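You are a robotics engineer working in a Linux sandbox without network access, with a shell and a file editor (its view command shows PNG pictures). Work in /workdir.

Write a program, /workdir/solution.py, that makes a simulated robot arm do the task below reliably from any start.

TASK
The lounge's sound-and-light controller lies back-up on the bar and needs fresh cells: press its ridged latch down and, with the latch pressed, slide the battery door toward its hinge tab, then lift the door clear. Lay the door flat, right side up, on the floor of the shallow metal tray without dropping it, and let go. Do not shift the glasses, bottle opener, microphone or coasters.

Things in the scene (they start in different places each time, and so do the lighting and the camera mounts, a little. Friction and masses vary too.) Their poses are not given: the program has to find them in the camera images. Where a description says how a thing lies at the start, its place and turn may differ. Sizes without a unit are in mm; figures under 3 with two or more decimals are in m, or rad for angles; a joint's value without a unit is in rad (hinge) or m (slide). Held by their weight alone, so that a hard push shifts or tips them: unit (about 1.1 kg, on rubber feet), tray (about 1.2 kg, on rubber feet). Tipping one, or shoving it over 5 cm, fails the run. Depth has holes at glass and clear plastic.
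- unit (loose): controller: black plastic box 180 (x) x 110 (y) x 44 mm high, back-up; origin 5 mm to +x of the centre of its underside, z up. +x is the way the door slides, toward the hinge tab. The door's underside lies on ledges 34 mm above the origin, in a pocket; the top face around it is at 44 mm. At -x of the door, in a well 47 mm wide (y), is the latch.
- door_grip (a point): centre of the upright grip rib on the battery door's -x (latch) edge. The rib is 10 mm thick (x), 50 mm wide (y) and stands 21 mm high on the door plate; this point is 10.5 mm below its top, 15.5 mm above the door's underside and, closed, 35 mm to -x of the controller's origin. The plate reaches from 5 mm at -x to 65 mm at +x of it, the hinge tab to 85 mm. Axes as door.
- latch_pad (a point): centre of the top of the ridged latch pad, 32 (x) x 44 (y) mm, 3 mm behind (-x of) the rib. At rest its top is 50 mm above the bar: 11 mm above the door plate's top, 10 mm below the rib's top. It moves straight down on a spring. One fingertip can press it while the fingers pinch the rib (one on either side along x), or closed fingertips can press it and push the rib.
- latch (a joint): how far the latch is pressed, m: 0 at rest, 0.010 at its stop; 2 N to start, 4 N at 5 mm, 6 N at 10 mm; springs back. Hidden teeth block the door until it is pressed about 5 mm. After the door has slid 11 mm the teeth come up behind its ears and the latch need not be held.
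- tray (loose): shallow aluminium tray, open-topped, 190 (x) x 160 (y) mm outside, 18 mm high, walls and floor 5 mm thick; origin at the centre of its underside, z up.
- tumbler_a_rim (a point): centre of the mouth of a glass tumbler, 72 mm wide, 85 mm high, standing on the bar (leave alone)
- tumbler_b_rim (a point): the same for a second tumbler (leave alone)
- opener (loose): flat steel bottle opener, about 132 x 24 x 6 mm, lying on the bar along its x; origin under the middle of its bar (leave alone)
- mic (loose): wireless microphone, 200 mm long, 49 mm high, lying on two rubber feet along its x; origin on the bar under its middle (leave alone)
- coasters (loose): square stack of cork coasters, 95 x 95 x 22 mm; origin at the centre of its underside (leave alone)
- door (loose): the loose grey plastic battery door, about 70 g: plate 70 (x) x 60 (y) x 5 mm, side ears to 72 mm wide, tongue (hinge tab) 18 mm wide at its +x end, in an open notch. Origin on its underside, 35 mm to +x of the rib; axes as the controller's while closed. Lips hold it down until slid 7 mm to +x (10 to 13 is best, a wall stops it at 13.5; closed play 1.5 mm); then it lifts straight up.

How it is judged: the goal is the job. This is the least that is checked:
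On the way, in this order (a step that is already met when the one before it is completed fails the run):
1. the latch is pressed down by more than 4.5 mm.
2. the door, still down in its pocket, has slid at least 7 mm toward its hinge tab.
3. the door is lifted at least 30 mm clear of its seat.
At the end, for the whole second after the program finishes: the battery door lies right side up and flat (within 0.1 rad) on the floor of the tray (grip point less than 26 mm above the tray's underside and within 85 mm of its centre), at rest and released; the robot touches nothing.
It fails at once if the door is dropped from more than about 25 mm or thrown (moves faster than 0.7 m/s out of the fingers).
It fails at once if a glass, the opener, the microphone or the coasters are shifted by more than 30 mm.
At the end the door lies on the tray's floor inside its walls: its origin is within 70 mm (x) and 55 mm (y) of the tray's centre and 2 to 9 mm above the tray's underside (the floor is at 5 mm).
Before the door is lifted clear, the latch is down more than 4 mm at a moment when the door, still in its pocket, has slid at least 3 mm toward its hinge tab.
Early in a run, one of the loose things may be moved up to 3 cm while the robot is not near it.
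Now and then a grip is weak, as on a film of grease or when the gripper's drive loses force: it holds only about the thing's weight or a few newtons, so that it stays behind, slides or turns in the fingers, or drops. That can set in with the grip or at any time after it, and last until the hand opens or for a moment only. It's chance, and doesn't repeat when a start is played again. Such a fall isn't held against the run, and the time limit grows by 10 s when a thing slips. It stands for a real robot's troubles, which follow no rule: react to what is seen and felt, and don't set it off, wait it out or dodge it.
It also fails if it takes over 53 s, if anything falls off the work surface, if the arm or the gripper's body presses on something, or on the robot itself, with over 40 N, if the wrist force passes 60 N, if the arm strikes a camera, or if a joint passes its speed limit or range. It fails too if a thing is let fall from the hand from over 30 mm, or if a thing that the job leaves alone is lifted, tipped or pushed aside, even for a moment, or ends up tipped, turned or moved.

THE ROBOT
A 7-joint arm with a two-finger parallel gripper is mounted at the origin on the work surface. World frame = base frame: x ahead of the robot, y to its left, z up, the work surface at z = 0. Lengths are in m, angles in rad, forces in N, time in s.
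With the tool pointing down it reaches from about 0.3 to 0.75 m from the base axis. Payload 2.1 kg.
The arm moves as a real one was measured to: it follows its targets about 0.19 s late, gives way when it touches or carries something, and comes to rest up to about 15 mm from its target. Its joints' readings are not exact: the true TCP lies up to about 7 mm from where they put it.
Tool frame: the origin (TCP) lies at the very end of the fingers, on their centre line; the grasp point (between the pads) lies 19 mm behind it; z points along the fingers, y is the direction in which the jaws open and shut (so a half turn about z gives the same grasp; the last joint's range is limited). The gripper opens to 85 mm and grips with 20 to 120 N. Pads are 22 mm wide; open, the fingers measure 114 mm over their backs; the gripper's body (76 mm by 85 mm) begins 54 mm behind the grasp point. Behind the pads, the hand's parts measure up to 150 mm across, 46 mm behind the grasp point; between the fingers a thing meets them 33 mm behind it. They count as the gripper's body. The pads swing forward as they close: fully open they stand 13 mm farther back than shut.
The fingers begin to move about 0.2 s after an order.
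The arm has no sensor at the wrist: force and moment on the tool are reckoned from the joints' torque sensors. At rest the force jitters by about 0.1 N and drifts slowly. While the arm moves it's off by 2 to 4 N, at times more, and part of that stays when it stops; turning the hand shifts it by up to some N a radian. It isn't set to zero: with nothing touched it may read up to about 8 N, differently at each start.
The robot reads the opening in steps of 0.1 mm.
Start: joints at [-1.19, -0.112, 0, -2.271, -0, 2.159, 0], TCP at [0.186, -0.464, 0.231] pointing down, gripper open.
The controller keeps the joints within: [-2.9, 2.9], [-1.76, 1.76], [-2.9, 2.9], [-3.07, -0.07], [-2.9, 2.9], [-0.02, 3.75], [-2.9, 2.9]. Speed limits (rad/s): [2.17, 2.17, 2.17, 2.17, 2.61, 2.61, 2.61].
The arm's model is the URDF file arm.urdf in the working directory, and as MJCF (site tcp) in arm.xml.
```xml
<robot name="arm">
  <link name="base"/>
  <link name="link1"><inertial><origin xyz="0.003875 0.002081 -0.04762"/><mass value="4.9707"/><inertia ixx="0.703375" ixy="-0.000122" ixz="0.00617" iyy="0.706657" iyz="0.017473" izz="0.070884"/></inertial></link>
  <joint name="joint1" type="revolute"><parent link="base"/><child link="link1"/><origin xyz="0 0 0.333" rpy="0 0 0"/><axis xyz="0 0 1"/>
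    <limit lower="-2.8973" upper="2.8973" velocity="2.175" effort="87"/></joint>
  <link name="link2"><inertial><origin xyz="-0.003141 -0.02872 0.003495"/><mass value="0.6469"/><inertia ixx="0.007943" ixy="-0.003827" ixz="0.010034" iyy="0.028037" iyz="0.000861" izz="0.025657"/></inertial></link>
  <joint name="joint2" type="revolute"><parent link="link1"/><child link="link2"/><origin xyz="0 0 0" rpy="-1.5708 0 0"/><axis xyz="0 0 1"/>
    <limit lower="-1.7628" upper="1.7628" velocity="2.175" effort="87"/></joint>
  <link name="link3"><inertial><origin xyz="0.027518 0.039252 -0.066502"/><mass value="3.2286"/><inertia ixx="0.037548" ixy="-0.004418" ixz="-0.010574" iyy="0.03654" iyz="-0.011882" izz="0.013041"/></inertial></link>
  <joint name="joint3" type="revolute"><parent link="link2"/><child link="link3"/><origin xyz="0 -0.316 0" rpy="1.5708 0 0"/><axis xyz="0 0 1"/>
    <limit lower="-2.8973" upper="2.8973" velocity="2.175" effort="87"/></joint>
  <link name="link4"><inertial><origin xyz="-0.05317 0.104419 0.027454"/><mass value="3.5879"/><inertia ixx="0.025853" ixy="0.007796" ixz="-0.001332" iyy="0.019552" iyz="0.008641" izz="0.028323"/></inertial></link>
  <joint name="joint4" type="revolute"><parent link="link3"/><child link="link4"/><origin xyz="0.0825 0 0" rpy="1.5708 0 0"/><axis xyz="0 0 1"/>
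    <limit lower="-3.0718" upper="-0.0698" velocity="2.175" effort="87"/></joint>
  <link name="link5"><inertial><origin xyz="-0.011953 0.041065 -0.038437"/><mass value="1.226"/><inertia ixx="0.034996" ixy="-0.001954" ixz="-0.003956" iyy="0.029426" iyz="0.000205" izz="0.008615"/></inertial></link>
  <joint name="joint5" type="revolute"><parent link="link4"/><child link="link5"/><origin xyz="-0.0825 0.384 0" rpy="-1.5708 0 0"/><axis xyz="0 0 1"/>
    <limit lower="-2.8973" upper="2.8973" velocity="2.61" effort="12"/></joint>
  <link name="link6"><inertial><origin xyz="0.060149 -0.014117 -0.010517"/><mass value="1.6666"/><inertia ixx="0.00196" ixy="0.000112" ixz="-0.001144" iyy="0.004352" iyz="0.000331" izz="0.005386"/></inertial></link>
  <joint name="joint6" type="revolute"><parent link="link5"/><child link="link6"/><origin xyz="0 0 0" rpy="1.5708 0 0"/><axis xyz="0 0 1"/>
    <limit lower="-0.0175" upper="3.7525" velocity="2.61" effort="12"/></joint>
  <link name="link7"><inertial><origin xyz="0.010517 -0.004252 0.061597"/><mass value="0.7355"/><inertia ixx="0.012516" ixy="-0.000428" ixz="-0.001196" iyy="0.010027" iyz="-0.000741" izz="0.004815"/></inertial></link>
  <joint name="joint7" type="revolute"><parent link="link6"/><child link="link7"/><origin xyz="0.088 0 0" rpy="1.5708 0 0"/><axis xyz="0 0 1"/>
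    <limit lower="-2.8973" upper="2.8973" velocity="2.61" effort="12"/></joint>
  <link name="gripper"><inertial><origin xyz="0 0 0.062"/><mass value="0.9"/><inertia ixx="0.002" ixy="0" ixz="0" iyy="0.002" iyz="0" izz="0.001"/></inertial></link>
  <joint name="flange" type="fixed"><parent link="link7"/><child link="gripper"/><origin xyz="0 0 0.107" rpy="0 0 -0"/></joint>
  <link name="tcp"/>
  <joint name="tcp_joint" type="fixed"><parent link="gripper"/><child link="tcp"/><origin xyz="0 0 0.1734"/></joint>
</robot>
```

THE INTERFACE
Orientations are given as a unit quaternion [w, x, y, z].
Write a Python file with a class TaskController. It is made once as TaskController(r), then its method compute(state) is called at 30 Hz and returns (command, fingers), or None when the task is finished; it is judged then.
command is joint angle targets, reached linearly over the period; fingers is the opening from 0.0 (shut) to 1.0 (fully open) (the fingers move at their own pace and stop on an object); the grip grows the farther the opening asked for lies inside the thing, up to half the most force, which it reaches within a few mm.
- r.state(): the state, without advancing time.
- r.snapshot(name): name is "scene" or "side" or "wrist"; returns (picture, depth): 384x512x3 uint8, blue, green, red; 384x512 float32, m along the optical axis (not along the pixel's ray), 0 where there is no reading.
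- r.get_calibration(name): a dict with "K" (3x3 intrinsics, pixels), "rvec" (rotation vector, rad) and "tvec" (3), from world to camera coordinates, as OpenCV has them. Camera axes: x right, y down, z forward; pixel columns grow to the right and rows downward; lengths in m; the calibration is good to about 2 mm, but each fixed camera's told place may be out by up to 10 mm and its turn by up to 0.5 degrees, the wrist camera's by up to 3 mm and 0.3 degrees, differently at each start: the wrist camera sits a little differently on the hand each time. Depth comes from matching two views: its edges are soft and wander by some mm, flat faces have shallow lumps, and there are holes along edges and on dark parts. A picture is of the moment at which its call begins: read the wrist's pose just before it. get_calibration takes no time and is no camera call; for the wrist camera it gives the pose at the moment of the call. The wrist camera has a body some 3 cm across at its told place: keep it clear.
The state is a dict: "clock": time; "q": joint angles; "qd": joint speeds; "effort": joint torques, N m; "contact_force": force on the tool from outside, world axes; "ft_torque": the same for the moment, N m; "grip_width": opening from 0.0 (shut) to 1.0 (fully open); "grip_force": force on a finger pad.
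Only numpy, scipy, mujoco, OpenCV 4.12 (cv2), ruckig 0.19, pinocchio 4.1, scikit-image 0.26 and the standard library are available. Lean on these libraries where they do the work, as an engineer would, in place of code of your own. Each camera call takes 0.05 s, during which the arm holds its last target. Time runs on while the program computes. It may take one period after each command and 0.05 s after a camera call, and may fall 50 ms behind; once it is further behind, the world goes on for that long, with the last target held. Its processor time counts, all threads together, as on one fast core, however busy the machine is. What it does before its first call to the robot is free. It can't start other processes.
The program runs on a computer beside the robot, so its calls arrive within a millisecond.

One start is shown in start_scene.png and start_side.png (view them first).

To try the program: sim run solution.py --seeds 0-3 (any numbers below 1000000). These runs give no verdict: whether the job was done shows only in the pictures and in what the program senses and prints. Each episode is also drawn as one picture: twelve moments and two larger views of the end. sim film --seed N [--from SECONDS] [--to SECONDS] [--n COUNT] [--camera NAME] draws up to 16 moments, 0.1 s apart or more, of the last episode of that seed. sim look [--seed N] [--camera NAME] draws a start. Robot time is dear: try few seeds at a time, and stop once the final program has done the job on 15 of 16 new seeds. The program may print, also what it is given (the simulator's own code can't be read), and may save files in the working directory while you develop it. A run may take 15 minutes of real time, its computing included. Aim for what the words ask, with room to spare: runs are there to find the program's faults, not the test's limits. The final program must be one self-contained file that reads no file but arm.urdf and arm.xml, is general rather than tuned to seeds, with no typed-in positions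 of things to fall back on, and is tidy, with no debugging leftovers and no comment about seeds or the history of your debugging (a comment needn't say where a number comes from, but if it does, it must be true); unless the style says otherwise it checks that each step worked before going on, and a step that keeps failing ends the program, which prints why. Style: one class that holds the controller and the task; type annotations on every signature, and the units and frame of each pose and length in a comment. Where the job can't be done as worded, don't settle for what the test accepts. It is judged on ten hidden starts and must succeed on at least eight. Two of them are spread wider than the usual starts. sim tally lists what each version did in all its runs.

View /workdir/start_scene.png

View /workdir/start_side.png

```bash
cd /workdir; ls -la; cat arm.xml; sim --help; nproc; python -V
```

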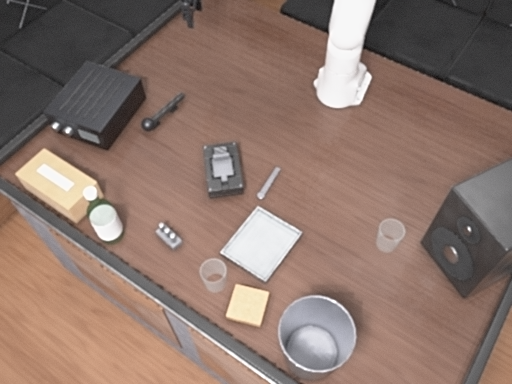

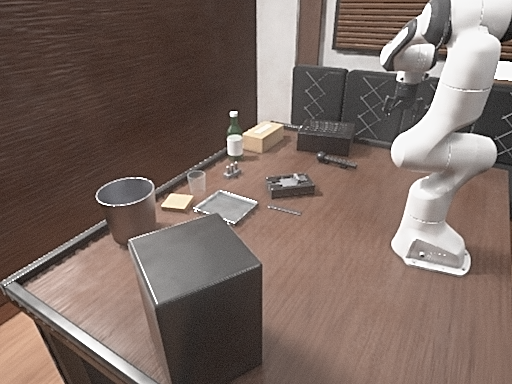

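```text
total 604
drwxr-xr-x  3 agent agent   4096 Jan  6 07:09 .
drwxr-xr-x 23 root  root    4096 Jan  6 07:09 ..
-rw-r--r--  1 agent agent   3563 Jan  1  1970 arm.urdf
-rw-r--r--  1 agent agent   2532 Jan  1  1970 arm.xml
drwxr-xr-x  2 agent agent   4096 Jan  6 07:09 pics
-rw-r--r--  1 agent agent 275055 Jan  1  1970 start_scene.png
-rw-r--r--  1 agent agent 315973 Jan  1  1970 start_side.png
<mujoco model="arm">
  <compiler angle="radian" eulerseq="XYZ"/>
  <worldbody>
    <body name="link1" pos="0 0 0.333" euler="0 0 0">
      <joint name="joint1" axis="0 0 1" range="-2.8973 2.8973" armature="0.175"/>
      <inertial pos="0.003875 0.002081 -0.04762" mass="4.9707" fullinertia="0.703375 0.706657 0.070884 -0.000122 0.00617 0.017473"/>
      <body name="link2" pos="0 0 0" euler="-1.5708 0 0">
        <joint name="joint2" axis="0 0 1" range="-1.7628 1.7628" armature="0.14"/>
        <inertial pos="-0.003141 -0.02872 0.003495" mass="0.6469" fullinertia="0.007943 0.028037 0.025657 -0.003827 0.010034 0.000861"/>
        <body name="link3" pos="0 -0.316 0" euler="1.5708 0 0">
          <joint name="joint3" axis="0 0 1" range="-2.8973 2.8973" armature="0.111"/>
          <inertial pos="0.027518 0.039252 -0.066502" mass="3.2286" fullinertia="0.037548 0.03654 0.013041 -0.004418 -0.010574 -0.011882"/>
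          <body name="link4" pos="0.0825 0 0" euler="1.5708 0 0">
            <joint name="joint4" axis="0 0 1" range="-3.0718 -0.0698" armature="0.136"/>
            <inertial pos="-0.05317 0.104419 0.027454" mass="3.5879" fullinertia="0.025853 0.019552 0.028323 0.007796 -0.001332 0.008641"/>
            <body name="link5" pos="-0.0825 0.384 0" euler="-1.5708 0 0">
              <joint name="joint5" axis="0 0 1" range="-2.8973 2.8973" armature="0.0451"/>
              <inertial pos="-0.011953 0.041065 -0.038437" mass="1.226" fullinertia="0.034996 0.029426 0.008615 -0.001954 -0.003956 0.000205"/>
              <body name="link6" pos="0 0 0" euler="1.5708 0 0">
                <joint name="joint6" axis="0 0 1" range="-0.0175 3.7525" armature="0.0313"/>
                <inertial pos="0.060149 -0.014117 -0.010517" mass="1.6666" fullinertia="0.00196 0.004352 0.005386 0.000112 -0.001144 0.000331"/>
                <body name="link7" pos="0.088 0 0" euler="1.5708 0 0">
                  <joint name="joint7" axis="0 0 1" range="-2.8973 2.8973" armature="0.0281"/>
                  <inertial pos="0.010517 -0.004252 0.061597" mass="0.7355" fullinertia="0.012516 0.010027 0.004815 -0.000428 -0.001196 -0.000741"/>
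                  <body name="gripper" pos="0 0 0.107" euler="0 0 -0">
                    <inertial pos="0 0 0.062" mass="0.9" diaginertia="0.002 0.002 0.001"/>
                    <site name="tcp" pos="0 0 0.1734"/>
                  </body>
                </body>
              </body>
            </body>
          </body>
        </body>
      </body>
    </body>
  </worldbody>
</mujoco>usage: sim [-h] {run,look,film,tally} ...

positional arguments:
  {run,look,film,tally}

options:
  -h, --help            show this help message and exit
4
Python 3.13.15
```

```bash
cd /workdir; sim run --help; sim look --help; sim film --help; sim tally --help; ls pics; sim look --seed 1; sim look --seed 2 --camera wrist; ls pics
```

```text
usage: sim run [-h] [--seeds SEEDS] [--film] program

positional arguments:
  program

options:
  -h, --help     show this help message and exit
  --seeds SEEDS
  --film
usage: sim look [-h] [--seed SEED] [--camera CAMERA]

options:
  -h, --help       show this help message and exit
  --seed SEED
  --camera CAMERA
usage: sim film [-h] [--seed SEED] [--from START] [--to STOP] [--n N]
                [--camera CAMERA]

options:
  -h, --help       show this help message and exit
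  --seed SEED
  --from START
  --to STOP
  --n N
  --camera CAMERA
usage: sim tally [-h] [program]

positional arguments:
  program

options:
  -h, --help  show this help message and exit
picture: /workdir/pics/look_1.png
picture: /workdir/pics/look_2.png
look_1.png
look_2.png
```

View /workdir/pics/look_1.png

View /workdir/pics/look_2.png

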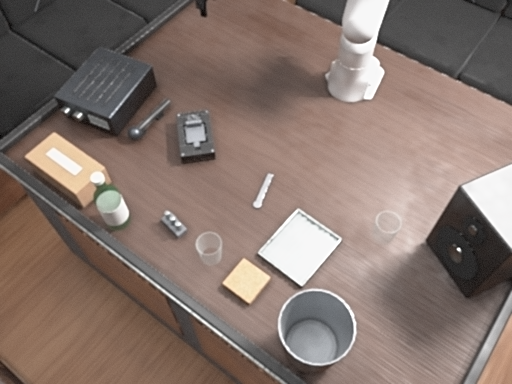

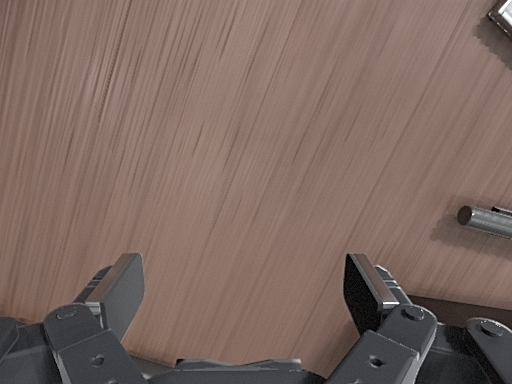

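```bash
cd /workdir; mkdir -p dev data; cat > dev/probe0.py <<'E'
import numpy as np, pickle, time, os
class TaskController:
    def __init__(s,r): s.r=r
    def compute(s,st):
        d={'st':st}
        for n in ['scene','side','wrist']:
            c=s.r.get_calibration(n); d[n]=(s.r.snapshot(n),c)
        k=len([f for f in os.listdir('/workdir/data') if f.startswith('p0_')])
        pickle.dump(d,open(f'/workdir/data/p0_{k}.pkl','wb'))
        print(st); print({n:d[n][1] for n in ['scene','side','wrist']})
        return None
E
sim run dev/probe0.py --seeds 0-5 | cut -c1-1500 | head -60; ls data pics
```

```text
seed 0: ran (1.45 s)
  peaks (forces smoothed over 0.04 s; joint_speed as a share of its limit): {'wrist_N': 0.08, 'joint_speed': 0.0}
  printed:
    {'clock': 0.0, 'q': array([-1.19000241e+00, -1.12610056e-01,  6.38992738e-04, -2.27006945e+00,
           -4.71692987e-07,  2.15935420e+00,  4.49599811e-06]), 'qd': array([-0.0036654 , -0.00110372, -0.00312986,  0.0003769 ,  0.0019665 ,
            0.00617076,  0.0004143 ]), 'effort': array([ -1.07377702, -26.95242191,  -1.14240012,  23.37529737,
             0.3575892 ,   2.7359819 ,   0.04677597]), 'contact_force': array([ 1.47280743,  1.21404433, -1.93039418]), 'ft_torque': array([ 0.19049828, -0.15352171,  0.04806783]), 'grip_force': 0.0, 'grip_width': 0.9996604215456675}
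    {'scene': {'K': array([[499.35651951,   0.        , 254.92277378],
           [  0.        , 499.35651951, 196.16617119],
           [  0.        ,   0.        ,   1.        ]]), 'rvec': array([ 1.2772527 ,  2.47754209, -0.71172925]), 'tvec': array([ 0.2950792 , -0.37129471,  1.79317453])}, 'side': {'K': array([[347.00701107,   0.        , 253.01121546],
           [  0.        , 347.00701107, 188.07043228],
           [  0.        ,   0.        ,   1.        ]]), 'rvec': array([ 0.69347629, -2.41344254,  1.3748157 ]), 'tvec': array([0.51532556, 0.19774366, 1.11287643])}, 'wrist': {'K': array([[341.82288291,   0.        , 250.76427939],
           [  0.        , 341.82288291, 190.18125928],
           [  0.        ,   0.        ,   1.        ]]), 'rvec': array([-2.80201486, -0.54095478, -0.08126881]), 'tvec': array([-0.00372442, -0.51879589,  0.23551921])}}
seed 1: ran (1.45 s)
  peaks (forces smoothed over 0.04 s; joint_speed as a share of its limit): {'wrist_N': 0.08, 'joint_speed': 0.0}
  printed:
    {'clock': 0.0, 'q': array([-1.18999947e+00, -1.12607360e-01,  6.34890101e-04, -2.27007238e+00,
            3.59336548e-07,  2.15936198e+00, -1.31873473e-06]), 'qd': array([-0.00313241,  0.00024988,  0.00382401,  0.00353004,  0.00242402,
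            0.00340414,  0.00145852]), 'effort': array([  0.48513671, -26.26541426,   0.41921037,  21.99675779,
             0.65360277,   2.21340338,  -0.04357848]), 'contact_force': array([-0.26586011, -2.31006285, -0.52887867]), 'ft_torque': array([-0.01468214,  0.00360353, -0.03663638]), 'grip_force': 0.0, 'grip_width': 0.9996604215456675}
    {'scene': {'K': array([[499.35651951,   0.        , 254.92277378],
           [  0.        , 499.35651951, 196.16617119],
           [  0.        ,   0.        ,   1.        ]]), 'rvec': array([ 1.25987103,  2.52262904, -0.71508869]), 'tvec': array([ 0.33448661, -0.39967817,  1.77410289])}, 'side': {'K': array([[347.00701107,   0.        , 253.01121546],
           [  0.        , 347.00701107, 188.07043228],
           [  0.        ,   0.        ,   1.        ]]), 'rvec': array([ 0.66976643, -2.42364771,  1.39253194]), 'tvec': array([0.50687739, 0.20313474, 1.11044684])}, 'wrist': {'K': array([[341.82288291,   0.        , 250.76427939],
           [  0.        , 341.82288291, 190.18125928],
           [  0.        ,   0.        ,   1.        ]]), 'rvec': array([-2.80201486, -0.54095478, -0.08126881]), 'tvec': array([-0.00372535, -0.51879603,  0.23551938])}}
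seed 2: ran (1.45 s)
  peaks (forces smoothed over 0.04 s; joint_speed as a share of its limit): {'wrist_N': 0.08, 'joint_speed': 0.0}
  printed:
    {'clock': 0.0, 'q': array([-1.18999551e+00, -1.12607259e-01,  6.36782164e-04, -2.27006973e+00,
           -2.84129895e-06,  2.15936434e+00,  6.41815886e-07]), 'qd': array([ 0.0022515 ,  0.00170412,  0.002073  , -0.00228029,  0.00197408,
            0.00154438,  0.00033185]), 'effort': array([ -0.0605872 , -26.85756133,  -0.16814698,  23.13008407,
             0.46156561,   2.54951432,  -0.05722695]), 'contact_force': array([-0.1245718,  0.0674293, -1.9633709]), 'ft_torque': array([ 0.03991557, -0.14667087, -0.00995911]), 'grip_force': 0.0, 'grip_width': 0.9996604215456675}
    {'scene': {'K': array([[499.35651951,   0.        , 254.92277378],
           [  0.        , 499.35651951, 196.16617119],
           [  0.        ,   0.        ,   1.        ]]), 'rvec': array([ 1.21985856,  2.52074183, -0.70867128]), 'tvec': array([ 0.31000206, -0.37395249,  1.77200789])}, 'side': {'K': array([[347.00701107,   0.        , 253.01121546],
           [  0.        , 347.00701107, 188.07043228],
           [  0.        ,   0.        ,   1.        ]]), 'rvec': array([ 0.71785749, -2.39852001,  1.39659637]), 'tvec': array([0.52196286, 0.22499281, 1.11733912])}, 'wrist': {'K': array([[341.82288291,   0.        , 250.76427939],
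           [  0.        , 341.82288291, 190.18125928],
           [  0.        ,   0.        ,   1.        ]]), 'rvec': array([-2.80201486, -0.54095478, -0.08126881]), 'tvec': array([-0.0037322 , -0.51879714,  0.23552216])}}
seed 3: ran (1.45 s)
  peaks (forces smoothed over 0.04 s; joint_speed as a share of its limit): {'wrist_N': 0.08, 'joint_speed': 0.0}
  printed:
    {'clock': 0.0, 'q': array([-1.18999837e+00, -1.12607789e-01,  6.33843886e-04, -2.27007006e+00,
            4.31872147e-06,  2.15936043e+00,  1.56945715e-06]), 'qd': array([ 0.00034896,  0.00242347, -0.00083056, -0.00143166,  0.00020823,
           -0.0015802 , -0.00014347]), 'effort': array([ -0.6839444 , -25.03046035,  -0.82825974,  21.52901755,
             0.51671294,   2.26866355,   0.04638897]), 'contact_force': array([0.92348375, 0.76001561, 1.57797341]), 'ft_torque': array([-0.01607393, -0.07448673,  0.03806435]), 'grip_force': 0.0, 'grip_width': 0.9996604215456675}
    {'scene': {'K': array([[499.35651951,   0.        , 254.92277378],
           [  0.        , 499.35651951, 196.16617119],
           [  0.        ,   0.        ,   1.        ]]), 'rvec': array([ 1.22927351,  2.51434384, -0.74643672]), 'tvec': array([ 0.34238914, -0.35627262,  1.78248747])}, 'side': {'K': array([[347.00701107,   0.        , 253.01121546],
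           [  0.        , 347.00701107, 188.07043228],
           [  0.        ,   0.        ,   1.        ]]), 'rvec': array([ 0.70184156, -2.42369194,  1.38630875]), 'tvec': array([0.52052233, 0.19773293, 1.12013429])}, 'wrist': {'K': array([[341.82288291,   0.        , 250.76427939],
           [  0.        , 341.82288291, 190.18125928],
           [  0.        ,   0.        ,   1.        ]]), 'rvec': array([-2.80201486, -0.54095478, -0.08126881]), 'tvec': array([-0.00372703, -0.51879624,  0.23551887])}}
seed 4: ran (1.45 s)
  peaks (forces smoothed over 0.04 s; joint_speed as a share of its limit): {'wrist_N': 0.08, 'joint_speed': 0.0}
  printed:
    {'clock': 0.0, 'q': array([-1.18999878e+00, -1.12607236e-01,  6.35951443e-04, -2.27006770e+00,
data:
p0_0.pkl
p0_1.pkl
p0_2.pkl
p0_3.pkl
p0_4.pkl
p0_5.pkl

pics:
look_1.png
look_2.png
```

```bash
cd /workdir; cat > dev/v0.py <<'E'
import numpy as np, pickle, cv2, mujoco
np.set_printoptions(precision=4,suppress=True)
def cloud(dep,c):
    K=c['K'];R=cv2.Rodrigues(np.array(c['rvec']))[0];t=np.array(c['tvec'])
    v,u=np.mgrid[:384,:512]
    P=np.stack([(u-K[0,2])/K[0,0]*dep,(v-K[1,2])/K[1,1]*dep,dep],-1)
    return (P-t)@R
def ortho(img,dep,c,res=0.003,x0=0.1,x1=1.0,y0=-.7,y1=.7):
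    P=cloud(dep,c)[dep>0];C=img[dep>0]
    H=np.full((int((x1-x0)/res),int((y1-y0)/res)),-1.);I=np.zeros(H.shape+(3,),np.uint8)
    i=((P[:,0]-x0)/res).astype(int);j=((P[:,1]-y0)/res).astype(int)
    m=(i>=0)&(i<H.shape[0])&(j>=0)&(j<H.shape[1]);o=np.argsort(P[m,2])
    H[i[m][o],j[m][o]]=P[m,2][o];I[i[m][o],j[m][o]]=C[m][o]
    return H,I
def hm(H,lo=-.01,hi=.07):
    o=cv2.applyColorMap((np.clip((H-lo)/(hi-lo),0,1)*255).astype(np.uint8),cv2.COLORMAP_TURBO);o[H<=-1]=0;return o
if __name__=='__main__':
    rows=[]
    for k in range(6):
        d=pickle.load(open(f'data/p0_{k}.pkl','rb'))
        (img,dep),c=d['scene']
        Z=cloud(dep,c)[...,2];Z[dep==0]=-1
        (i2,d2),c2=d['side'];Z2=cloud(d2,c2)[...,2];Z2[d2==0]=-1
        rows.append(np.hstack([img,hm(Z),hm(Z2)]))
    cv2.imwrite('pics/a.png',np.vstack(rows[:3]));cv2.imwrite('pics/b.png',np.vstack(rows[3:]))
    for n in ['scene','side','wrist']:
        c=d[n][1];R=cv2.Rodrigues(np.array(c['rvec']))[0];print(n,-R.T@c['tvec'])
    m=mujoco.MjModel.from_xml_path('arm.xml');D=mujoco.MjData(m);D.qpos[:]=d['st']['q'];mujoco.mj_forward(m,D)
    Rt=D.site_xmat[0].reshape(3,3);p=D.site_xpos[0];print(Rt,p);print(Rt.T@R.T, Rt.T@(-R.T@c['tvec']-p))
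E
python dev/v0.py
```

View /workdir/pics/a.png

View /workdir/pics/b.png

```text
scene [1.2309 0.5034 1.3034]
side [-0.0289  1.0042  0.7349]
wrist [ 0.1628 -0.3969  0.375 ]
[[ 0.3723 -0.9281  0.0006]
 [-0.9281 -0.3723 -0.0018]
 [ 0.0019  0.0001 -1.    ]] [ 0.1863 -0.4645  0.2322]
[[-0.0002  0.9581  0.2863]
 [-1.      0.0002 -0.0012]
 [-0.0012 -0.2863  0.9581]] [-0.0712 -0.0034 -0.143 ]
```

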